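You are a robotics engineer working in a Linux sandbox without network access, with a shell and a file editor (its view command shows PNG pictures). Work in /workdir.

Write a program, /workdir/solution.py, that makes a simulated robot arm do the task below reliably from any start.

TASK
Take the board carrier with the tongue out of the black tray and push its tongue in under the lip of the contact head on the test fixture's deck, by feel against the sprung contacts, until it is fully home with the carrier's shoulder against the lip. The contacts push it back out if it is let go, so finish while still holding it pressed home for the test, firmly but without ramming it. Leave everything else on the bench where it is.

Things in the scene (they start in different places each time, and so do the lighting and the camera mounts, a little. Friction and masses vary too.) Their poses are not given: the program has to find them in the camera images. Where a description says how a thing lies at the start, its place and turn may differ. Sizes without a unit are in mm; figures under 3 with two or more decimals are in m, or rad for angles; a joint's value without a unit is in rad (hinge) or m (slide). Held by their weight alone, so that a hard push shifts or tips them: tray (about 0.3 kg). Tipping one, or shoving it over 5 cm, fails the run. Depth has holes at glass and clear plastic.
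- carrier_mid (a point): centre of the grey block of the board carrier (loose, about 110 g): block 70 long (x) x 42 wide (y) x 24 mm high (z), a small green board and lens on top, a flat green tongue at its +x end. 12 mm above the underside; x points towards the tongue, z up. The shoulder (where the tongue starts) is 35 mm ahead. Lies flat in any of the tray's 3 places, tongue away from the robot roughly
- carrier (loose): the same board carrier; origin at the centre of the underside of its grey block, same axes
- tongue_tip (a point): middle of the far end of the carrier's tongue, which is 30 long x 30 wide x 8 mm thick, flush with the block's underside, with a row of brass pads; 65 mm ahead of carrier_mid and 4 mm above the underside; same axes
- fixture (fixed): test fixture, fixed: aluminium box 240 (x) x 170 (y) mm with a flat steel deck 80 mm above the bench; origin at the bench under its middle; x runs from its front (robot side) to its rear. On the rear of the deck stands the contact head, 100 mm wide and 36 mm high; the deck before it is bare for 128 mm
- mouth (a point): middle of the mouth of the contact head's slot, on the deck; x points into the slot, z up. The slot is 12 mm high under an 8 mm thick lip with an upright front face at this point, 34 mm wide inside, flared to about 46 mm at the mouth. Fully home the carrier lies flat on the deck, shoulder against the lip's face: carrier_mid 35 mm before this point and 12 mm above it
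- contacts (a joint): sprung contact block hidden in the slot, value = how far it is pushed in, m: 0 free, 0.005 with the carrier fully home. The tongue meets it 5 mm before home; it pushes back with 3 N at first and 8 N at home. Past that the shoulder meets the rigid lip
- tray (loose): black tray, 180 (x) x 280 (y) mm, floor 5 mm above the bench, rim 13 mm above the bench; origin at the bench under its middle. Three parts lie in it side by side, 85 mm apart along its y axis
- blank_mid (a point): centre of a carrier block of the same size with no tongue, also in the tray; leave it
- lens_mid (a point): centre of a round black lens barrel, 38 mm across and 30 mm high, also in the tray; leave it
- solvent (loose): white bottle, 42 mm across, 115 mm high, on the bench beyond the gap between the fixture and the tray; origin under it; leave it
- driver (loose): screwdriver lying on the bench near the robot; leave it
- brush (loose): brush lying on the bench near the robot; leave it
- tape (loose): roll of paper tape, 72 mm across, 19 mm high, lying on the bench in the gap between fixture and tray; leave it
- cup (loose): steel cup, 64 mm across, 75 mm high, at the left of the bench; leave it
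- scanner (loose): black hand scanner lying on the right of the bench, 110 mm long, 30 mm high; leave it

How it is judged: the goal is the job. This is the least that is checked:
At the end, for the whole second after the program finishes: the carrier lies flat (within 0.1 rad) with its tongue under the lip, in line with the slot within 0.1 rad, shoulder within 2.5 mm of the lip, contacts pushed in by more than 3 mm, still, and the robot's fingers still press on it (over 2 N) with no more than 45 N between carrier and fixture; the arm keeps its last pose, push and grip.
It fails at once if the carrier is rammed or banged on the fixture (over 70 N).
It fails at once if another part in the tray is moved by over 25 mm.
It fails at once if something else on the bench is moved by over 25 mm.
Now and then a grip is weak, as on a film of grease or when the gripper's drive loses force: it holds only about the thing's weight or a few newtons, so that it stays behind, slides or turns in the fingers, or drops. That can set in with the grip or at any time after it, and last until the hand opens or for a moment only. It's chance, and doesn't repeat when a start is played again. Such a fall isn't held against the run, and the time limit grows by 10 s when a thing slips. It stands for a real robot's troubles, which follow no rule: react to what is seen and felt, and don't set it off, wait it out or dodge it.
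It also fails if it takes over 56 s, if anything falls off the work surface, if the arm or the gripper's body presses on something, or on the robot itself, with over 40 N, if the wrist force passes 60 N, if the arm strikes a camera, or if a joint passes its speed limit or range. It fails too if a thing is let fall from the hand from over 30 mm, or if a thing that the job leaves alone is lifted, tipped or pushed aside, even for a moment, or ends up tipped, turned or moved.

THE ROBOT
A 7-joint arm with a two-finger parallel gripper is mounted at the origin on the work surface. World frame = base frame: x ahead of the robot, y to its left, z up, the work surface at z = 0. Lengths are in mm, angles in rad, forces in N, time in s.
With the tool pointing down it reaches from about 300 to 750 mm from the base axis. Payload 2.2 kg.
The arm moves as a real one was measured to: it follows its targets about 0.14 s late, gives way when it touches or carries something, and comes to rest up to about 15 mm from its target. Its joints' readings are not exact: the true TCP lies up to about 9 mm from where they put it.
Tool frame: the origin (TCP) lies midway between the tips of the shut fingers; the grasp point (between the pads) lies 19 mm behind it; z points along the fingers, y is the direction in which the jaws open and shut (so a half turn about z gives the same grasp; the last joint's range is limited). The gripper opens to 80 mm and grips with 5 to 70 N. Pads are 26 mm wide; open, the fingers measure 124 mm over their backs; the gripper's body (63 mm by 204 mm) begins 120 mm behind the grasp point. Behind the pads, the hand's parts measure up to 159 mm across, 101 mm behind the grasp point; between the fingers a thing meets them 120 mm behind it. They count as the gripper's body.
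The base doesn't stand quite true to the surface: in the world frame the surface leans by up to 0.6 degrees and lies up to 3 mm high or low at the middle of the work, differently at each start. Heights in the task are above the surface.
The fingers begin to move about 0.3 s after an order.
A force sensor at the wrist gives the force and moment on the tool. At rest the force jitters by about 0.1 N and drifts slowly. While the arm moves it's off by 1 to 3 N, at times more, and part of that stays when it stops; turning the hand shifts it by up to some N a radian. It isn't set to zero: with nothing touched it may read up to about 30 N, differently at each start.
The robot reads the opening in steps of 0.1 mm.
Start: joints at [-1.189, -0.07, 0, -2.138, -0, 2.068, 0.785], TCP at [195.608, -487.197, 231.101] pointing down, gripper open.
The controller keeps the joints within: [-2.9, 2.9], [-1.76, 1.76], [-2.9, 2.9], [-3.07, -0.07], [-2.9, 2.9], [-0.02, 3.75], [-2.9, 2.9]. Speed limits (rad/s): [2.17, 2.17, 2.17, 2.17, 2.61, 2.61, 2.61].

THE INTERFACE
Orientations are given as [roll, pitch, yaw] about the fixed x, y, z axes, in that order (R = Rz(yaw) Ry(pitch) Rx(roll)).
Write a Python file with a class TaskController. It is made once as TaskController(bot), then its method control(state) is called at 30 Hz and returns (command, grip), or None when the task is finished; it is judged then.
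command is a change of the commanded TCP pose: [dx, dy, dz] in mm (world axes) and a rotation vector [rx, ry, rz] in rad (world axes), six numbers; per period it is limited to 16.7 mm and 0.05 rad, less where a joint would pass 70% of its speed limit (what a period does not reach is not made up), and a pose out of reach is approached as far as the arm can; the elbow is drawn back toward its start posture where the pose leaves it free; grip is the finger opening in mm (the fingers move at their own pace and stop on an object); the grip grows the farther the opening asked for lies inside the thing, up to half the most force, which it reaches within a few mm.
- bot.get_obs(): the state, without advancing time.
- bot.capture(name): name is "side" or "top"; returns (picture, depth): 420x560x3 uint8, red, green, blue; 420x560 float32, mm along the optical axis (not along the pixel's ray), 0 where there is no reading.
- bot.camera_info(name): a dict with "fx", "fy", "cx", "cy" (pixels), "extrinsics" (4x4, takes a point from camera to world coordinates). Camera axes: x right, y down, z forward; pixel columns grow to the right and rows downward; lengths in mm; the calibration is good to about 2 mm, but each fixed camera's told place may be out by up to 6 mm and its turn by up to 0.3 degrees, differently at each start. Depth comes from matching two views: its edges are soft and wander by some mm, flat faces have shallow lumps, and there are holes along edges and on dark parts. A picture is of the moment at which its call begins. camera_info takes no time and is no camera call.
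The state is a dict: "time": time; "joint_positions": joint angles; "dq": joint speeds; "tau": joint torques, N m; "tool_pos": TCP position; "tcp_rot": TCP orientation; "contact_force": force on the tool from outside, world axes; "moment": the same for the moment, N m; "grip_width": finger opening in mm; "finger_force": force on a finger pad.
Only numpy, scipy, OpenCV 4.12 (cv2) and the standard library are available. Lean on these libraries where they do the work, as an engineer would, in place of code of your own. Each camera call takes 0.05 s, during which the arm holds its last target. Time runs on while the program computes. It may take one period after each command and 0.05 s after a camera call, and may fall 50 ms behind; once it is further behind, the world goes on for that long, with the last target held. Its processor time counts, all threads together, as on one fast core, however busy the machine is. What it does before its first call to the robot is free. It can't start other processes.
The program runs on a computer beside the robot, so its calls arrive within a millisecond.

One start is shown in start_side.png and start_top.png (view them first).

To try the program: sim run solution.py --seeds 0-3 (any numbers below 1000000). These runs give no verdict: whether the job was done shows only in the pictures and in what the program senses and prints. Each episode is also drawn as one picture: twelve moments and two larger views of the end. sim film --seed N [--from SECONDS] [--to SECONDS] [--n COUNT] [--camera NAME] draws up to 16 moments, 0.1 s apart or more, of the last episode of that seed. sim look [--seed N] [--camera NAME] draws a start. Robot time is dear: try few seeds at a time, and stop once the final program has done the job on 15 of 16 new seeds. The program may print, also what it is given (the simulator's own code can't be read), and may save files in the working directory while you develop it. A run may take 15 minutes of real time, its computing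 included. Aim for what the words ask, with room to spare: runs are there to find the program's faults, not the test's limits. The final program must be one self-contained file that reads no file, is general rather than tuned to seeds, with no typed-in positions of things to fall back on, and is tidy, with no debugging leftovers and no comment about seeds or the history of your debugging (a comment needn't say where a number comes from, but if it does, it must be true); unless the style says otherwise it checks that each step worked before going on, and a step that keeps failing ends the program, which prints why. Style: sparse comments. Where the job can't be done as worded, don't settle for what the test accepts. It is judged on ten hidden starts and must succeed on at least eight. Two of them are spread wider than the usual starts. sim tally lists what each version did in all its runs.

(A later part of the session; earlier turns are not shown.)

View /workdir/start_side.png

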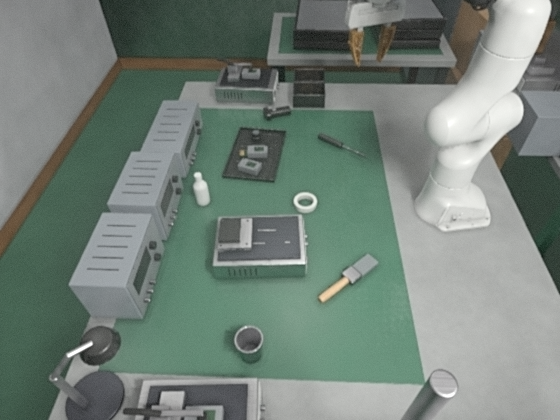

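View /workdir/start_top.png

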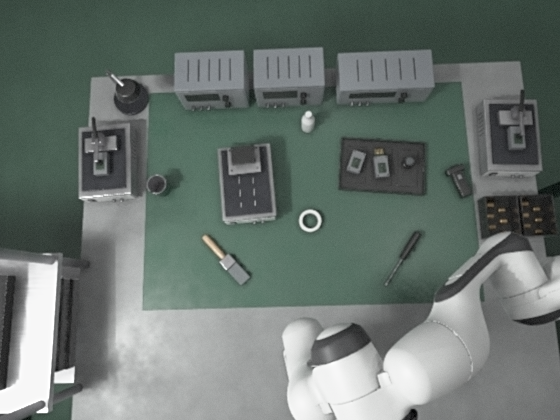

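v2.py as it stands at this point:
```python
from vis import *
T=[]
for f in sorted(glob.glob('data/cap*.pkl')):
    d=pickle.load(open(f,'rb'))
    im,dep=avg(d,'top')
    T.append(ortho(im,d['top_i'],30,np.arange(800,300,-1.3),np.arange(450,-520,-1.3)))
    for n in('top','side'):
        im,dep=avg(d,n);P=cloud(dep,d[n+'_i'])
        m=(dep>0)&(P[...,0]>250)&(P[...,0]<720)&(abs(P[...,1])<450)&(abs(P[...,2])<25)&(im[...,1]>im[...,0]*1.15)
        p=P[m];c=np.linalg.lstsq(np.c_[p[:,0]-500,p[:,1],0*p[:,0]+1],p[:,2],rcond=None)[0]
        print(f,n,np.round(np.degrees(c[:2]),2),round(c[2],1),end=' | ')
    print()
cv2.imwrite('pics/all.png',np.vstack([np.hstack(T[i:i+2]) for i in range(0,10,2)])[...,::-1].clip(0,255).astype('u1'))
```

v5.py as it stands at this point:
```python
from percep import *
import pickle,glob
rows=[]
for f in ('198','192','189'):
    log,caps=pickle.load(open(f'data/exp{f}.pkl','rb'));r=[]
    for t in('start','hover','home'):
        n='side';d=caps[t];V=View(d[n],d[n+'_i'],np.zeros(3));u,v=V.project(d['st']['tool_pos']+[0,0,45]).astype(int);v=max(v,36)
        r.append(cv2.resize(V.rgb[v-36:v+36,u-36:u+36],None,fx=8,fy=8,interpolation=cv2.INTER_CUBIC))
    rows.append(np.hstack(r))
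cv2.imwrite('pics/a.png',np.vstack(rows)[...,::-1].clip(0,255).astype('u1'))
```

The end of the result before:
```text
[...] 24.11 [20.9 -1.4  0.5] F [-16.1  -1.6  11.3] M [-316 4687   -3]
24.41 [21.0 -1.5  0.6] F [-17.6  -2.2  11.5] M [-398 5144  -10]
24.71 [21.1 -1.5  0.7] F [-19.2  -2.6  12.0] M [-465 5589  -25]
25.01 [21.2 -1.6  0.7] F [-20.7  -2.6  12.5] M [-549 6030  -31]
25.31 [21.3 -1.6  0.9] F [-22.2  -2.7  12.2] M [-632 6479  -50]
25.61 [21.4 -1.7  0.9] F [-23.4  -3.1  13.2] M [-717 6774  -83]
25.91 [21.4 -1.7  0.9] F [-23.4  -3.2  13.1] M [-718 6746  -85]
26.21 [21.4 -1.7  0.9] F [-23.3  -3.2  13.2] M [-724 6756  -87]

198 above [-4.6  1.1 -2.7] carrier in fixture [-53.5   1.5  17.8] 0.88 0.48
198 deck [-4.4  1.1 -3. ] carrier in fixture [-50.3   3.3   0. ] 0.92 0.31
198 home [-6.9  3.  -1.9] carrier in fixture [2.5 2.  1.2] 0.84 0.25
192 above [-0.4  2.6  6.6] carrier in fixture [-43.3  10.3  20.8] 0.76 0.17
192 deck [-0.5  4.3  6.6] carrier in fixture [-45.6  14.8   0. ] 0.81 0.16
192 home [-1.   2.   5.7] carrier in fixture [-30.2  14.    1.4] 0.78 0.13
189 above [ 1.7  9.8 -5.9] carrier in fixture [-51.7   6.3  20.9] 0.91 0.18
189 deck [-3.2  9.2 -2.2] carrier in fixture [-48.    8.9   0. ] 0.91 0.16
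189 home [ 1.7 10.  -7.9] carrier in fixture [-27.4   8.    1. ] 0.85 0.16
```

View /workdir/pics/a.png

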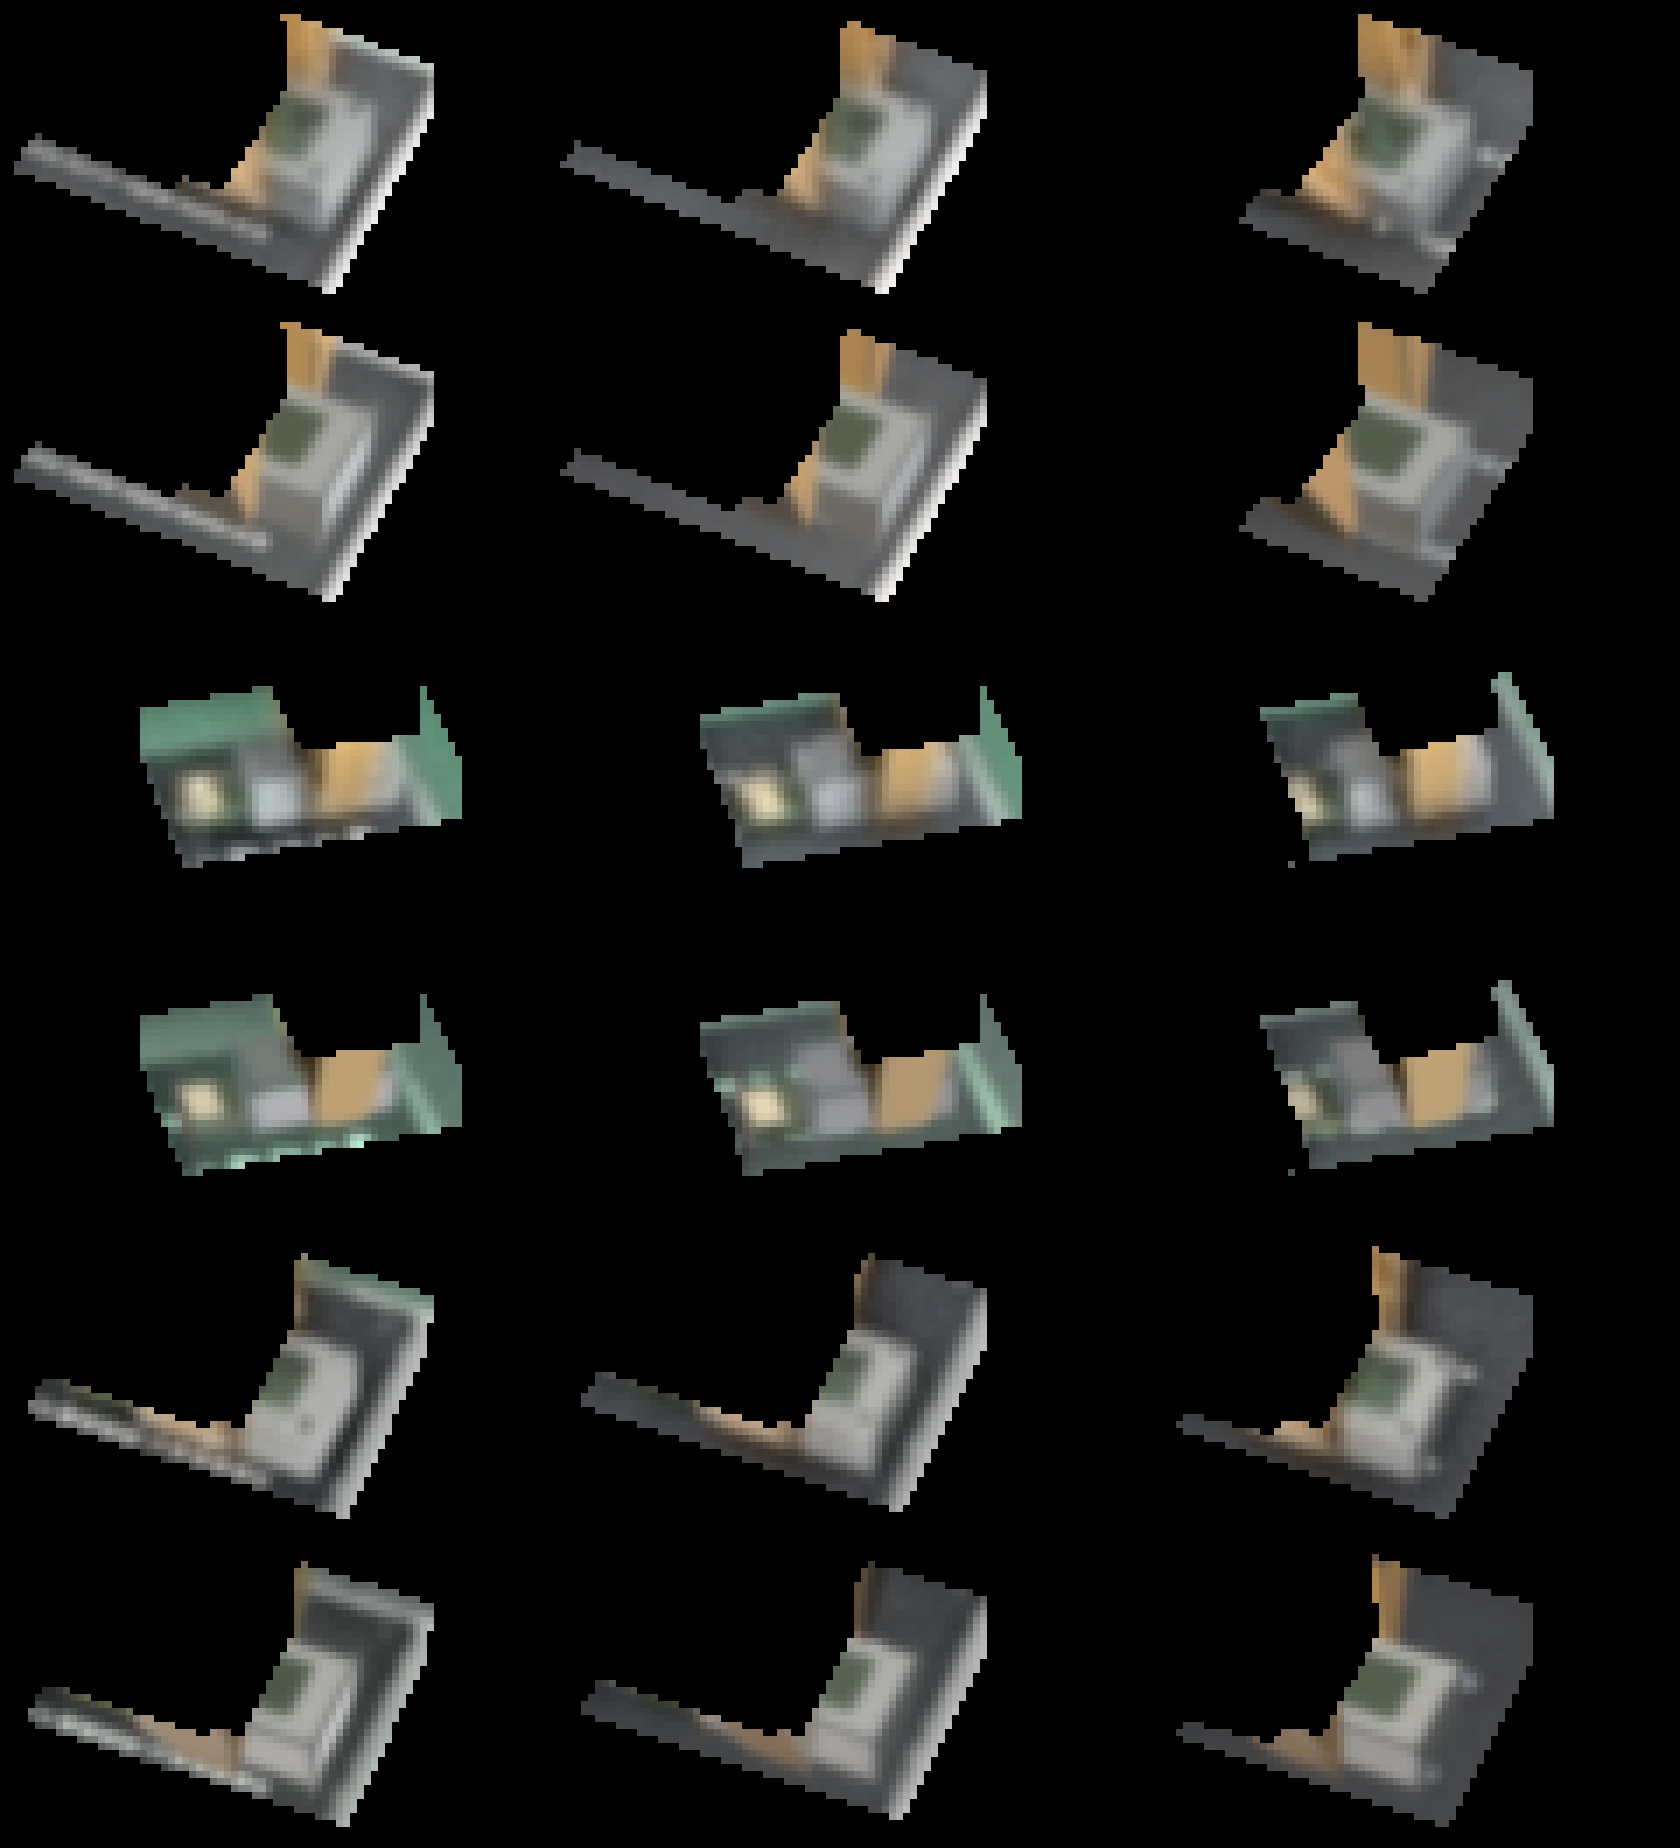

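```bash
cd /workdir; cat > solution.py <<'E'
"""Take the tongued board carrier from the tray and hold it pressed home in the test fixture.

Poses come from fitting flat-faced models to the pictures. The top camera surveys the bench;
the side camera measures the hand against the carrier and the slot; force does the rest.
Lengths are in mm. Heights in a View are above the bench.
"""
from collections import deque, namedtuple

import cv2
import numpy as np
from scipy import ndimage, optimize, special
from scipy.spatial.transform import Rotation

cv2.setNumThreads(1)

RATE = 30
UP = np.array([0.0, 0.0, 1.0])

TRAY_FLOOR, DECK, BLOCK_HEIGHT = 5.0, 80.0, 24.0
HOME_X = -15.0  # the seated carrier's middle, in the fixture's frame
PADS_X = 55.5  # the brass pads' middle, in the carrier's frame
TIP_X = 65.0

TRAVEL_HEIGHT, HOVER, CARRY_LOW, CARRY_HIGH = 170.0, 50.0, 60.0, 125.0
RUN_UP = 54.0  # how far before home the carrier is set on the deck
JAWS_OPEN, JAWS_SHUT = 60.0, 20.0
FIRM_GRIP, TOUCH_FORCE, SLIDE_FORCE, JAM_FORCE, HOLD_FORCE = 20.0, 4.0, 2.5, 7.5, 17.0

Pose = namedtuple("Pose", "pos yaw")
Sighting = namedtuple("Sighting", "pos side_pos yaw")


class Failed(Exception):
    """The job cannot go on."""


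class Lost(Exception):
    """The carrier has to be found and picked again."""


class Slipped(Exception):
    """The carrier is on the deck between the fingers but needs a new grip."""


def rot_z(yaw):
    return Rotation.from_rotvec(yaw * UP).as_matrix()


def corners(xs, ys, zs):
    return np.array([[x, y, z] for x in xs for y in ys for z in zs], float)


def plate(x0, x1, y0, y1, z):
    return np.array([[x0, y0, z], [x1, y0, z], [x1, y1, z], [x0, y1, z]], float)


def prism(low, top):
    return [np.array([low[i - 1], low[i], top[i], top[i - 1]]) for i in range(4)] + [top]


def box(x0, x1, y0, y1, z0, z1):
    return prism(plate(x0, x1, y0, y1, z0), plate(x0, x1, y0, y1, z1))


def finger(opening, side):
    def section(half_width, thickness, z):
        ys = sorted(side * (opening / 2 + t) for t in (1, thickness))
        return plate(-half_width, half_width, *ys, z)

    return np.array(prism(section(13, 7, 0), section(17.5, 34, 70))[:4])


def place(points, pos, yaw):
    return pos + points @ rot_z(yaw).T


def steps(*axes):
    return np.stack(np.meshgrid(*axes), -1).reshape(-1, len(axes)).astype(float)


# Faces are listed in painting order. The fixture's origin is taken on its deck.
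CARRIER = np.array(
    box(35, 65, -15, 15, 0, 8) + [plate(47, 64, -14.5, 14.5, 8)]
    + box(-35, 35, -21, 21, 0, 24) + [plate(-22, 11.5, -12.3, 12.3, 25)])
CARRIER_REGION = corners((-43, 72), (-29, 29), (0, 24))
FIXTURE = np.array(
    box(-120, 120, -85, 85, -80, -6)
    + [plate(-107, 109, -74, 74, 0), plate(-81, 12, -23, -21, 0), plate(-81, 12, 21, 23, 0)]
    + box(20, 107, -50, 50, 0, 20.5) + box(49, 107, -39, 39, 20.5, 35))
FIXTURE_REGION = plate(-128, 128, -93, 93, 0)
HEAD_REGION = corners((18, 110), (-52, 52), (0, 22))


class View:
    """A few averaged frames of one camera, with the bench plane as that camera sees it."""

    def __init__(self, bot, name, frames, bench=None):
        shots = [bot.capture(name) for _ in range(frames)]
        info = bot.camera_info(name)
        self.focal = np.array([info["fx"], info["fy"]])
        self.centre = np.array([info["cx"], info["cy"]])
        extrinsics = np.asarray(info["extrinsics"])
        self.rot, self.origin = extrinsics[:3, :3], extrinsics[:3, 3]
        self.rgb = np.mean([rgb for rgb, _ in shots], axis=0, dtype=np.float32)
        self.tones = np.sqrt(cv2.GaussianBlur(self.rgb, (0, 0), 0.6))
        self.depths = np.array([depth for _, depth in shots])
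        self.bench = bench

    def measure_depth(self):
        depth = self.depths.sum(0) / np.maximum((self.depths > 0).sum(0), 1)
        v, u = np.indices(depth.shape)
        rays = np.dstack([(np.dstack([u, v]) - self.centre) / self.focal, np.ones(depth.shape)])
        self.points = self.origin + rays * depth[..., None] @ self.rot.T
        x, y, z = np.moveaxis(self.points, -1, 0)
        self.in_reach = (depth > 0) & (x > 250) & (x < 775) & (np.abs(y) < 500)
        if self.bench is None:
            mat = self.in_reach & (np.abs(z) < 25) & self.green()
            p = self.points[ndimage.binary_erosion(mat, iterations=3)]
            if len(p) < 1000:
                raise Failed("the bench mat is not in view")
            self.bench = np.linalg.lstsq(np.c_[p[:, :2], np.ones(len(p))], p[:, 2], rcond=None)[0]
        self.height = np.where(depth > 0, z - self.bench_z(self.points), 0)
        return self

    def green(self):
        return self.rgb[..., 1] > 1.15 * self.rgb[..., 0]

    def bench_z(self, points):
        return points[..., :2] @ self.bench[:2] + self.bench[2]

    def project(self, points):
        q = (points + self.bench_z(points)[..., None] * UP - self.origin) @ self.rot
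        return q[..., :2] / q[..., 2:] * self.focal + self.centre

    def at_height(self, pixel, height):
        ray = self.rot @ np.append((pixel - self.centre) / self.focal, 1)
        normal = np.append(-self.bench[:2], 1)
        p = self.origin + ray * (height + self.bench[2] - normal @ self.origin) / (normal @ ray)
        return np.append(p[:2], height)

    def sample(self, image, points):
        u, v = self.project(points).T
        return ndimage.map_coordinates(image, [v, u], output=float, order=0, mode="nearest")

    def mask(self, points):
        mask = np.zeros(self.rgb.shape[:2], np.uint8)
        hull = cv2.convexHull(np.round(self.project(points)).astype(np.int32))
        return cv2.fillConvexPoly(mask, hull, 1) > 0

    def _layers(self, faces, pixels):
        """Share of each pixel that each face covers, and last the share left uncovered."""
        quads = self.project(faces)
        edges = np.roll(quads, -1, 1) - quads
        facing = edges[:, 0, 0] * edges[:, 1, 1] < edges[:, 0, 1] * edges[:, 1, 0]
        quads, edges = quads[facing], edges[facing]
        normals = edges[..., ::-1] * [1, -1] / np.linalg.norm(edges, axis=-1, keepdims=True)
        inside = normals @ pixels - (normals * quads).sum(-1, keepdims=True)
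        soft = special.expit(2 * inside.astype(np.float32))
        covers = (soft[:, :2] + soft[:, 2:] - 1).clip(0).prod(1)
        free, layers = np.ones(pixels.shape[1]), []
        for cover in covers[::-1]:
            layers.append(cover * free)
            free = free * (1 - cover)
        return layers + [free]

    def fit(self, faces_at, mask, scans, backdrop=None):
        """Parameters at which faces_at() best explains the masked pixels, and the share explained.

        Face colours are solved for, so lighting does not matter. Each scan is a set of
        parameter steps, tried in turn before the fine fit.
        """
        v, u = np.nonzero(mask)
        params = np.zeros(scans[0].shape[1])
        if len(u) < 40:
            return params, 0.0
        pixels, seen = np.array([u, v], float), self.tones[v, u]

        def residual(p):
            layers = self._layers(faces_at(p), pixels)
            if backdrop is not None:
                layers += list(layers[-1] * backdrop.tones[v, u].T)
            a = np.array(layers)
            colours = np.linalg.solve(a @ a.T + 1e-3 * np.eye(len(a)), a @ seen)
            return (a.T @ colours - seen).ravel()

        for scan in scans:
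            params = min(params + scan, key=lambda p: np.square(residual(p)).sum())
        step = optimize.least_squares(
            lambda d: residual(params + d), np.zeros_like(params),
            jac=lambda d: optimize.approx_fprime(params + d, residual, 0.05),
            x_scale=3, ftol=1e-3, max_nfev=12)
        return params + step.x, 1 - step.fun.var() / seen.var(0).mean()

    def fit_pose(self, faces, region, pose, reach=(0, 0), turn=True):
        """Refine a pose, first scanning reach mm each way in x and y."""
        def moved(p):
            return Pose(pose.pos + [p[0], p[1], 0], pose.yaw + (p[2] / 50 if turn else 0))

        for rx, ry in (reach, (0, 0)):
            axes = [np.arange(-rx, rx + 1, 6), np.arange(-ry, ry + 1, 6)] + [[0]] * turn
            mask = self.mask(place(region, *pose))
            params, score = self.fit(lambda p: place(faces, *moved(p)), mask, [steps(*axes)])
            pose = moved(params)
        return pose, score


def find_fixture(top, side):
    raised = ndimage.binary_fill_holes(top.in_reach & (top.height > 55) & (top.height < 135))
    disc = cv2.getStructuringElement(cv2.MORPH_ELLIPSE, (19, 19))
    labels, count = ndimage.label(cv2.morphologyEx(raised.astype(np.uint8), cv2.MORPH_OPEN, disc))
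    if not count:
        raise Lost("no fixture in view")
    body = (labels == 1 + np.argmax(np.bincount(labels.ravel())[1:])) & top.in_reach
    (x, y), (a, b), angle = cv2.minAreaRect(top.points[body][:, :2].astype(np.float32))
    yaw = (np.radians(angle + (0 if a > b else 90)) + np.pi / 2) % np.pi - np.pi / 2
    pose, score = top.fit_pose(FIXTURE, FIXTURE_REGION, Pose(np.array([x, y, DECK]), yaw), (6, 6))
    beside, side_score = side.fit_pose(FIXTURE, FIXTURE_REGION, pose, (12, 18), turn=False)
    if min(score, side_score) < 0.55:
        raise Lost("the fixture does not match its model")
    return Sighting((pose.pos + beside.pos) / 2, beside.pos, pose.yaw)


def carrier_guess(top, pixel, fixture):
    """Rough pose of a carrier whose brass pads are at this pixel, or None."""
    x, y, _ = (top.at_height(pixel, DECK + 8) - fixture.pos) @ rot_z(fixture.yaw)
    floor = DECK if abs(x) < 120 and abs(y) < 85 else TRAY_FLOOR
    pads = top.at_height(pixel, floor + 8) - 8 * UP
    lid = corners(np.arange(-26, 27, 6.5) - PADS_X, (-13, 0, 13), [BLOCK_HEIGHT])
    yaws = np.arange(-np.pi, np.pi, 0.08)
    rises = np.array([top.sample(top.height, place(lid, pads, yaw)) - floor for yaw in yaws])
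    match = np.where(rises < 45, rises.clip(0, 30), 0).mean(1)
    best = np.argmax(ndimage.gaussian_filter1d(match, 1.5, mode="wrap"))
    if match[best] < 12:
        return None
    pos = pads - PADS_X * rot_z(yaws[best])[:, 0]
    around = place(corners((-30, -10, 10, 30), (-32, 32), [0]), pos, yaws[best])
    if floor == TRAY_FLOOR and top.sample(top.green(), around).mean() > 0.7:
        pos[2] = 0
    return Pose(pos, yaws[best])


def find_carrier(top, side, fixture):
    warmth = cv2.GaussianBlur(top.rgb[..., 0] - top.rgb[..., 2], (0, 0), 1)
    labels, count = ndimage.label((warmth > 10) & ndimage.binary_fill_holes(top.in_reach))
    areas = np.bincount(labels.ravel())
    fits = []
    for label in range(1, count + 1):
        if 8 <= areas[label] <= 220:
            v, u = np.nonzero(labels == label)
            guess = carrier_guess(top, np.average([u, v], axis=1, weights=warmth[v, u]), fixture)
            if guess is not None:
                fits.append(top.fit_pose(CARRIER, CARRIER_REGION, guess))
    pose, score = max(fits, key=lambda f: f[1], default=(None, 0))
    if score < 0.55:
        raise Lost("no carrier lying tongue-up in view")
    expected = pose.pos + 2 * (fixture.side_pos - fixture.pos)
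    beside, score = side.fit_pose(
        CARRIER, CARRIER_REGION, Pose(expected, pose.yaw), (6, 12), turn=False)
    side_pos = beside.pos if score > 0.6 and np.linalg.norm(beside.pos - expected) < 15 else expected
    return Sighting((pose.pos + side_pos) / 2, side_pos, pose.yaw)


class Arm:
    """Keeps the hand pointing down and trims the commands so that it reaches its goal."""

    LAG = 6  # periods
    GAIN = 0.1

    def __init__(self, state):
        self.loads = deque(maxlen=6)
        self.sense(state)
        self.goal, self.yaw = self.pos.copy(), float(state["tcp_rot"][2])
        self.sent_pos, self.sent_rot = self.pos.copy(), self.rot
        self.trim, self.turn_trim = np.zeros(3), np.zeros(3)
        self.past = deque([(self.goal.copy(), self.yaw)] * self.LAG, maxlen=self.LAG)
        self.servo = np.eye(3)  # projects onto the directions held by position
        self.jaws = JAWS_OPEN
        self.tare()

    @staticmethod
    def down(yaw):
        return Rotation.from_euler("xyz", [np.pi, 0, yaw])

    def sense(self, state):
        self.pos = np.array(state["tool_pos"], float)
        self.rot = Rotation.from_euler("xyz", state["tcp_rot"])
        self.opening, self.squeeze = state["grip_width"], state["finger_force"]
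        self.loads.append(np.r_[state["contact_force"], 1000 * np.asarray(state["moment"])])

    def tare(self):
        self.zero = np.mean(self.loads, axis=0)

    def load(self, periods=2):
        """Force (N) and moment (N mm) since the last tare."""
        return (np.mean(list(self.loads)[-periods:], axis=0) - self.zero).reshape(2, 3)

    def command(self):
        due, due_yaw = self.past[0]
        self.past.append((self.goal.copy(), self.yaw))
        if np.linalg.norm(self.servo @ (self.goal - due)) < 10 and abs(self.yaw - due_yaw) < 0.03:
            self.trim += self.GAIN * self.servo @ (due - self.pos).clip(-8, 8)
            self.turn_trim += self.GAIN * (self.down(due_yaw) * self.rot.inv()).as_rotvec()
        shift = self.goal + self.trim - self.sent_pos
        target = Rotation.from_rotvec(self.turn_trim) * self.down(self.yaw)
        turn = (target * self.sent_rot.inv()).as_rotvec()
        shift /= max(1, np.linalg.norm(shift) / 15)
        turn /= max(1, np.linalg.norm(turn) / 0.045)
        self.sent_pos = self.sent_pos + shift
        self.sent_rot = Rotation.from_rotvec(turn) * self.sent_rot
        return np.r_[shift, turn], self.jaws

    def hold_here(self):
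        """Go back to position control at the present place without a jump in the command."""
        self.trim = self.sent_pos - self.pos
        self.goal = self.pos.copy()
        self.past.extend([(self.pos.copy(), self.yaw)] * self.LAG)
        self.servo = np.eye(3)

    def wait(self, seconds):
        for _ in range(round(seconds * RATE)):
            yield

    def until(self, done, seconds):
        for _ in range(round(seconds * RATE)):
            if done():
                return True
            yield
        return done()

    def move(self, points, yaw=None, speed=380.0):
        """Follow a path with rounded corners, turning the hand on the way."""
        path = np.array([self.goal, *points])
        yaw = self.yaw if yaw is None else yaw
        along = np.r_[0, np.cumsum(np.linalg.norm(np.diff(path, axis=0), axis=1) + 1e-6)]
        periods = 1 + round(RATE * max(along[-1] / speed, abs(yaw - self.yaw) / 0.9))
        share = np.r_[np.zeros(8), np.linspace(0, 1, periods + 1), np.ones(8)]
        columns = [np.interp(share * along[-1], along, c) for c in path.T]
        columns.append(np.interp(share, [0, 0.85], [self.yaw, yaw]))
        for row in ndimage.gaussian_filter1d(columns, 3, mode="nearest", truncate=2.6).T:
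            self.goal, self.yaw = row[:3].copy(), row[3]
            yield

    def settle(self, tolerance=1.5, seconds=1.5):
        def there():
            tilt = (self.down(self.yaw) * self.rot.inv()).magnitude()
            return np.linalg.norm(self.servo @ (self.goal - self.pos)) < tolerance and tilt < 0.012

        yield from self.wait(0.25)
        yield from self.until(there, seconds)
        if np.linalg.norm(self.servo @ (self.goal - self.pos)) > 15:
            raise Failed("the arm cannot reach its goal")

    def touch_down(self, lowest, speed):
        """Go down until something bears the hand; returns the height there, or None."""
        self.tare()
        self.servo = np.diag([1.0, 1.0, 0.0])
        while self.pos[2] > lowest and self.goal[2] > lowest - 25:
            self.goal[2] -= speed / RATE
            yield
            if self.load()[0][2] > TOUCH_FORCE:
                yield from self.wait(0.2)
                if self.load()[0][2] > TOUCH_FORCE / 2:
                    return self.pos[2]
        return None

    def rise(self, height):
        """Lift off after touch_down."""
        self.trim[2] = -3.0  # friction leaves the hand below its target on the way up
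        self.trim[2] *= -1
        self.goal[2] = height
        self.past.extend([(self.goal.copy(), self.yaw)] * self.LAG)
        self.servo = np.eye(3)
        yield from self.wait(0.2)
        yield from self.until(lambda: self.pos[2] > height - 1.5, 1.5)


class TaskController:
    def __init__(self, bot):
        self.bot = bot
        self.arm = Arm(bot.get_obs())
        self.park = Pose(self.arm.pos.copy(), self.arm.yaw)
        self.fixture = None
        self.holding = False
        self.job = self.run()

    def control(self, state):
        self.arm.sense(state)
        try:
            if self.holding and self.arm.opening < JAWS_SHUT + 3:
                self.holding = False
                self.job.throw(Lost("the carrier left the fingers"))
            else:
                next(self.job)
        except StopIteration:
            return None
        except Failed as why:
            print(f"Stopped: {why}")
            return None
        return self.arm.command()

    def run(self):
        for attempt in range(4):
            try:
                if attempt:
                    yield from self.withdraw()
                carrier = self.survey()
                yield from self.pick(carrier)
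                yield from self.carry(carrier)
                yield from self.seat()
                print("Done: the carrier is held pressed home")
                return
            except Lost as why:
                print(f"Attempt {attempt + 1} failed: {why}")
        raise Failed("four attempts failed")

    # Looking

    def survey(self):
        if self.fixture is None:
            top = View(self.bot, "top", 3).measure_depth()
            self.side = self.bare_deck = View(self.bot, "side", 3).measure_depth()
            self.top_bench = top.bench
            self.fixture = find_fixture(top, self.side)
            self.slot = rot_z(self.fixture.yaw)
            self.lean = (top.bench[:2] + self.side.bench[:2]) / 2
            # The lean is measured well, the level is not: most of its reading is camera error.
            self.middle = np.append(top.points[top.in_reach][:, :2].mean(0), 0)
            self.level = 0.15 * (top.bench_z(self.middle) + self.side.bench_z(self.middle))
        else:
            top = View(self.bot, "top", 3, self.top_bench).measure_depth()
            self.side = View(self.bot, "side", 3, self.side.bench)
        return find_carrier(top, self.side, self.fixture)

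    def to_arm(self, point):
        return point + (self.level + (point - self.middle)[:2] @ self.lean) * UP

    def view_hand(self, tcp, region):
        """A side picture, the far and near finger, and the part of region that the hand leaves in view."""
        view = View(self.bot, "side", 2, self.side.bench)
        rot = self.arm.rot.as_matrix() @ np.diag([1, -1, -1])
        half = self.arm.opening / 2
        mask = view.mask(tcp + region @ rot.T)
        mask &= ~view.mask(tcp + corners((-36, 36), (-110, 110), (130, 230)) @ rot.T)
        for side in (-1, 1):
            root = corners((-26, 26), (side * (half - 3), side * (half + 44)), (68, 130))
            mask &= ~view.mask(tcp + root @ rot.T)
        near = 1 if rot[:, 1] @ (view.origin - tcp) > 0 else -1
        fingers = [tcp + finger(self.arm.opening, side) @ rot.T for side in (-near, near)]
        return view, fingers, mask

    def hand_offset(self, height):
        """Where the side camera sees the empty hand, less where the arm reports it; None if unclear."""
        tcp = np.append(self.arm.pos[:2], height)
        view, fingers, mask = self.view_hand(tcp, corners((-36, 36), (-58, 58), (-8, 40)))
        faces = np.concatenate(fingers)
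        scan = steps(np.arange(-16, 17, 4), np.arange(-18, 19, 6))
        p, score = view.fit(lambda p: faces + [p[0], p[1], 0], mask, [scan], self.side)
        return np.append(p, 0) if score > 0.6 and np.linalg.norm(p) < 28 else None

    def look_at_deck(self):
        """The carrier's place relative to home (along, across), and how far it lies ahead of the TCP."""
        tcp = np.append(self.arm.pos[:2], DECK + self.arm.pos[2] - self.deck_z + self.tip_gap)
        view, (far, near), mask = self.view_hand(tcp, corners((-62, 80), (-42, 42), (-4, 26)))
        mask &= ~view.mask(place(HEAD_REGION, self.fixture.side_pos, self.fixture.yaw))
        base = np.append(tcp[:2], DECK)
        carrier = place(CARRIER, base, self.fixture.yaw)

        def faces_at(p):
            held = carrier + p[2] * self.slot[:, 0]
            return np.concatenate([far, held, near]) + self.slot[:, :2] @ p[:2]

        scans = [steps(np.arange(-16, 17, 4), np.arange(-18, 19, 6), [0]),
                 steps([0], [0], np.arange(-28, 29, 4)),
                 steps((-4, 0, 4), (-5, 0, 5), (-4, 0, 4))]
        p, score = view.fit(faces_at, mask, scans, self.bare_deck)
        if score < 0.55:
            raise Lost("the carrier is not seen between the fingers")
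        x, y, _ = (base - self.fixture.side_pos) @ self.slot
        return np.array([x + p[0] + p[2] - HOME_X, y + p[1]]), p[2]

    # Picking and carrying

    def withdraw(self):
        arm = self.arm
        self.holding = False
        arm.hold_here()
        if arm.opening > JAWS_SHUT + 3 and arm.squeeze > 0.5 and arm.load()[0][2] < 1.5:
            yield from arm.touch_down(0, 30)
            arm.hold_here()
        yield from self.open_jaws()
        arm.trim = arm.trim.clip(-6, 6)
        yield from arm.move([np.append(arm.goal[:2], self.park.pos[2]), self.park.pos], self.park.yaw)
        yield from arm.wait(0.2)

    def open_jaws(self):
        self.holding = False
        self.arm.jaws = JAWS_OPEN
        if not (yield from self.arm.until(lambda: self.arm.opening > JAWS_OPEN - 3, 1.5)):
            raise Failed("the fingers do not open")

    def pick(self, carrier):
        arm = self.arm
        floor = self.to_arm(carrier.pos)
        # Choose the turn that keeps the last joint within its range.
        middle = np.arctan2(floor[1], floor[0]) + np.pi / 4
        yaw = middle + np.clip((carrier.yaw - middle + np.pi) % (2 * np.pi) - np.pi, -2.7, 2.7)
        hover = floor + HOVER * UP
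        yield from arm.move([np.append(floor[:2], max(TRAVEL_HEIGHT, hover[2] + 70)), hover], yaw)
        yield from arm.settle(2.5)
        sight = np.append((carrier.pos - self.side.origin)[:2], 0)
        sight /= np.linalg.norm(sight)
        doubt = 0.45  # along the line of sight a height error looks like a shift
        for _ in range(3):
            offset = self.hand_offset(carrier.pos[2] + arm.pos[2] - floor[2])
            if offset is not None:
                fix = carrier.side_pos - offset - carrier.pos
                arm.goal[:2] = (carrier.pos + fix - doubt * (fix @ sight) * sight)[:2]
            yield from arm.settle()
            touch = yield from arm.touch_down(floor[2] - 18, 32)
            if touch is None:
                raise Lost("no floor under the carrier")
            if touch < floor[2] + 15:
                yield from self.grip(touch)
                return
            print("A finger landed on the block; aiming again")
            floor[2], doubt = touch - BLOCK_HEIGHT, 0
            yield from arm.rise(touch + 12)
            yield from arm.settle()
        raise Lost("the fingers do not pass beside the block")

    def grip(self, touch):
        arm = self.arm
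        yield from arm.rise(touch + 4)
        arm.servo = np.zeros((3, 3))
        for _ in range(3):
            arm.jaws = JAWS_SHUT
            firm = yield from arm.until(lambda: arm.squeeze > FIRM_GRIP, 1.2)
            yield from arm.wait(0.15)
            if firm and 37 < arm.opening < 45:
                self.holding = True
                self.grip_pos, self.tip_gap = arm.pos.copy(), arm.pos[2] - touch
                arm.hold_here()
                return
            print(f"Poor grip ({arm.opening:.0f} mm, {arm.squeeze:.0f} N); closing again")
            yield from self.open_jaws()
        raise Lost("no firm grip on the block")

    def carry(self, carrier):
        arm = self.arm
        start = self.fixture.pos + (HOME_X - RUN_UP) * self.slot[:, 0]
        base = self.grip_pos[2] - carrier.pos[2]
        self.deck_z = base + DECK + (start - carrier.pos)[:2] @ self.lean
        if carrier.pos[2] == DECK:
            start[:2] += (self.grip_pos - carrier.pos)[:2]

        def at(point, height):
            return np.append(point[:2], self.deck_z + height - DECK)

        low = CARRY_HIGH if carrier.pos[2] == DECK else CARRY_LOW
        yield from arm.move([at(self.grip_pos, low)], speed=150)
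        if not (yield from arm.until(lambda: arm.pos[2] > arm.goal[2] - 14, 1)):
            raise Failed("the carrier does not lift")
        # Stay low over the bench and climb in time to clear the fixture.
        way = (self.grip_pos - start) * [1, 1, 0]
        distance = np.linalg.norm(way)
        foot, crest = (start + way * min(1, reach / distance) for reach in (290, 200))
        path = [at(foot, low), at(crest, CARRY_HIGH), at(start, CARRY_HIGH)]
        yield from arm.move(path, self.fixture.yaw, speed=300)
        yield from arm.move([at(start, DECK + 30)], speed=100)
        yield from arm.settle(3, 0.7)

    # Seating

    def seat(self):
        for _ in range(4):
            try:
                yield from self.set_down()
                yield from self.insert()
                return
            except Slipped as why:
                print(f"Gripping again: {why}")
                yield from self.regrip()
        raise Failed("the carrier would not go home in four grips")

    def set_down(self):
        arm = self.arm
        touch = yield from arm.touch_down(self.deck_z - 16, 22)
        if touch is None or touch > self.deck_z + 12:
            raise Lost("the deck is not felt where it should be")
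        sag, self.deck_z = touch - self.deck_z, touch
        self.start = arm.pos.copy()
        self.free_trims = arm.trim.copy(), arm.turn_trim.copy()
        if abs(sag) > 4:
            raise Slipped("the carrier has moved in the fingers")
        if arm.squeeze < FIRM_GRIP:
            raise Slipped("the grip has lost force")

    def bear_on_deck(self):
        lifted = self.arm.pos[2] > self.deck_z + 1
        excess = -2 if lifted else self.arm.load()[0][2] - SLIDE_FORCE
        self.arm.goal[2] += np.clip(0.08 * excess, -0.4, 0.4)

    def slide_to(self, point, tolerance=1.0):
        """Move over the deck, resting lightly on it."""
        arm = self.arm
        arm.servo = np.diag([1.0, 1.0, 0.0])
        for period in range(3 * RATE):
            left = (point - arm.goal)[:2]
            arm.goal[:2] += left / max(1, np.linalg.norm(left) / 2)
            self.bear_on_deck()
            yield
            if period > 8 and np.linalg.norm((point - arm.pos)[:2]) < tolerance:
                return

    def insert(self):
        arm = self.arm
        along, across = self.slot[:, 0], self.slot[:, 1]
        estimates = []
        for _ in range(2):
            seen, ahead = self.look_at_deck()
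            if abs(ahead) > 16:
                raise Slipped("the fingers are near an end of the block")
            estimates.append(arm.pos - self.slot[:, :2] @ seen)
            home = np.mean(estimates, axis=0)
            yield from self.slide_to(home - (46 if len(estimates) == 1 else 38) * along, 1.2)
        for _ in range(4):
            side = yield from self.push(home, ahead)
            if side is None:
                yield from self.confirm_home()
                return
            short = (home - arm.pos) @ along
            print(f"The tongue caught {short:.0f} mm before home; moving over")
            home += ((arm.pos - home) @ across - side * (6 if short > 26 else 3)) * across
            self.unload()
            yield from self.slide_to(home - (short + 5) * along, 1.5)
        raise Slipped("the tongue does not enter the slot")

    def push(self, home, ahead):
        """Advance by force. Returns None when pressed home, else the side on which the tongue caught."""
        arm = self.arm
        along, across = self.slot[:, 0], self.slot[:, 1]
        arm.servo = np.outer(across, across)
        trail = deque(maxlen=12)
        for _ in range(8 * RATE):
            fx, fy, _ = arm.load()[0] @ self.slot
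            short = (home - arm.pos) @ along
            trail.append((short, -fx))
            travel, force = np.ptp(trail, axis=0)[0], np.min(trail, axis=0)[1]
            if short < -7 or arm.squeeze < FIRM_GRIP:
                raise Slipped("the fingers slid along the block")
            if short > 10 and -fx > JAM_FORCE and travel < 1.5:
                (fx, fy, _), (_, _, mz) = arm.load(4) @ self.slot
                return np.sign(((TIP_X + ahead) * fy - mz) / fx)
            if short <= 10 and force > HOLD_FORCE - 2.5 and travel < 0.3:
                return None
            wanted = JAM_FORCE + 3 if short > 10 else HOLD_FORCE
            arm.goal += along * np.clip(2.5 * (wanted + fx), -20, 20) / RATE
            if short < 28:
                arm.goal += across * 0.05 * (fy - np.clip(fy, -1.5, 1.5))
            self.bear_on_deck()
            yield
        raise Slipped("the push does not come to a firm stop")

    def confirm_home(self):
        arm = self.arm
        arm.servo = np.zeros((3, 3))
        before = arm.pos.copy()
        seen, _ = self.look_at_deck()
        yield from arm.wait(0.2)
        force = -arm.load(6)[0] @ self.slot[:, 0]
        if np.linalg.norm(arm.pos - before) > 1 or force < HOLD_FORCE - 4 or arm.squeeze < FIRM_GRIP:
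            raise Slipped("the push did not hold")
        if abs(seen[0]) > 6:
            raise Slipped("the shoulder is not seen at the lip")

    def unload(self):
        """Take back the stretch that a push has put into the arm."""
        arm = self.arm
        arm.goal[:2] = arm.pos[:2]
        arm.past.extend([(arm.goal.copy(), arm.yaw)] * arm.LAG)
        arm.trim[:2], arm.turn_trim = self.free_trims[0][:2], self.free_trims[1].copy()

    def regrip(self):
        arm = self.arm
        along = self.slot[:, 0]
        self.unload()
        yield from self.slide_to(arm.pos - along * ((arm.pos - self.start) @ along), 4)
        yield from self.open_jaws()
        _, ahead = self.look_at_deck()
        yield from arm.rise(self.deck_z + 5)
        arm.goal += ahead * along
        yield from arm.settle(2.5)
        touch = yield from arm.touch_down(self.deck_z - 30, 25)
        if touch is None:
            raise Lost("the deck is not felt where it should be")
        yield from self.grip(touch)
        self.deck_z = self.grip_pos[2]
E
python3 - <<'E'
s=open('/workdir/solution.py').read()
s=s.replace("""        self.trim[2] = -3.0  # friction leaves the hand below its target on the way up
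        self.trim[2] *= -1
""","""        self.trim[2] = 3.0  # friction leaves the hand below its target on the way up
""")
open('/workdir/solution.py','w').write(s)
E
cat > off.py <<'E'
import pickle,glob,time,numpy as np,solution as S
np.set_printoptions(precision=1,suppress=True,linewidth=200)
class Bot:
    def __init__(s,d):s.d=d;s.k=0
    def get_obs(s):return s.d['st']
    def capture(s,n):s.k+=1;return s.d[n][s.k%len(s.d[n])]
    def camera_info(s,n):return s.d[n+'_i']
ofit=S.View.fit;sc=[]
def fit(*a,**k):
    r=ofit(*a,**k);sc.append(round(float(r[1]),2));return r
S.View.fit=fit
for f in sorted(glob.glob('data/cap*.pkl')):
    c=S.TaskController(Bot(pickle.load(open(f,'rb'))));t=time.time();sc.clear();k=c.survey();F=c.fixture
    print(F.pos,2*(F.side_pos-F.pos),round(F.yaw,3),k.pos,2*(k.side_pos-k.pos),round(k.yaw,2),sc,round(time.time()-t,2))
for f in('198','192','189'):
    log,caps=pickle.load(open(f'data/exp{f}.pkl','rb'));b=Bot(caps['start']);c=S.TaskController(b);k=c.survey()
    zt=caps['touch']['st']['tool_pos'][2];print(f,'floor err',zt-c.to_arm(k.pos)[2])
    for t in('hover','touch'):
        b.d=caps[t];c.arm.sense(b.d['st']);print(t,c.hand_offset(5+c.arm.pos[2]-zt),sc[-1])
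    c.deck_z=caps['deck']['st']['tool_pos'][2];c.tip_gap=1
    for t in('deck','home'):
        b.d=caps[t];c.arm.sense(b.d['st']);print(t,c.look_at_deck(),sc[-1])
E
OPENBLAS_NUM_THREADS=1 python3 off.py
```

```text
[ 548.8 -232.    80. ] [  6.  -15.1   0. ] 0.314 [464.7 348.7   5. ] [ 4.6 -9.4  0. ] -0.26 [0.86, 0.86, 0.74, 0.76, 0.96, 0.96, 0.96, 0.96] 1.19
[574.2 212.1  80. ] [-5.3  0.9  0. ] -0.345 [ 558.  -267.4    5. ] [-3.7 -2.   0. ] 0.08 [0.89, 0.89, 0.9, 0.91, 0.94, 0.94, 0.85, 0.88] 1.07
[ 550.  -198.6   80. ] [2.  5.6 0. ] -0.192 [451.6 232.8   5. ] [2.7 6.8 0. ] -0.13 [0.83, 0.84, 0.8, 0.8, 0.85, 0.85, 0.89, 0.9] 0.78
[554.9 218.   80. ] [-0.7  7.4  0. ] -0.289 [ 560.2 -233.5    5. ] [0.6 5.8 0. ] -0.19 [0.82, 0.81, 0.89, 0.86, 0.9, 0.9, 0.83, 0.78] 0.87
[592.  230.9  80. ] [5.4 5.4 0. ] -0.301 [ 540.4 -267.3    5. ] [9.6 0.7 0. ] -0.3 [0.92, 0.93, 0.86, 0.87, 0.92, 0.92, 0.92, 0.91] 0.95
[ 533.6 -235.3   80. ] [0.3 4.9 0. ] 0.059 [488.5 202.8   5. ] [0.9 9.9 0. ] -0.37 [0.83, 0.83, 0.77, 0.8, 0.83, 0.83, 0.91, 0.92] 0.5
[ 531.8 -237.5   80. ] [4.5 2.8 0. ] -0.155 [570.9 285.    5. ] [1.1 2.8 0. ] -0.25 [0.9, 0.9, 0.84, 0.84, 0.93, 0.93, 0.94, 0.95] 0.54
[ 584.4 -194.    80. ] [-0.9 -0.5  0. ] 0.19 [618.4  81.    5. ] [-5.   7.2  0. ] -0.56 [0.91, 0.9, 0.76, 0.76, 0.93, 0.93, 0.77, 0.82] 0.46
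[550.5 265.4  80. ] [-3.7  0.2  0. ] 0.199 [ 562.6 -321.     5. ] [-2.8 -1.5  0. ] -0.27 [0.92, 0.93, 0.85, 0.85, 0.93, 0.94, 0.78, 0.77] 0.75
[566.  219.2  80. ] [2.9 7.5 0. ] -0.086 [ 533.7 -220.2    5. ] [2.9 7.5 0. ] -0.7 [0.94, 0.93, 0.86, 0.86, 0.89, 0.91, 0.55, 0.57] 0.94
198 floor err 4.042584391304486
hover [-2.7  2.6  0. ] 0.86
touch [-3.3 -3.8  0. ] 0.7
deck (array([-50.1,   3.3]), np.float64(-3.09630575501459)) 0.95
home (array([3. , 1.4]), np.float64(-2.063579836238767)) 0.85
192 floor err 0.4868604563259309
hover [-8.1 -1.4  0. ] 0.96
touch [-4.7  1.6  0. ] 0.94
deck (array([-45.7,  12.6]), np.float64(6.548884408312888)) 0.84
home (array([-30.4,  11.2]), np.float64(5.4816420742559515)) 0.8
189 floor err 1.5752732432235015
hover [ 8.3 11.   0. ] 0.88
touch [8.4 7.6 0. ] 0.94
deck (array([-48.,   9.]), np.float64(-4.6672716064994475)) 0.93
home (array([-22.6,   7.1]), np.float64(-3.66110037574945)) 0.84
```

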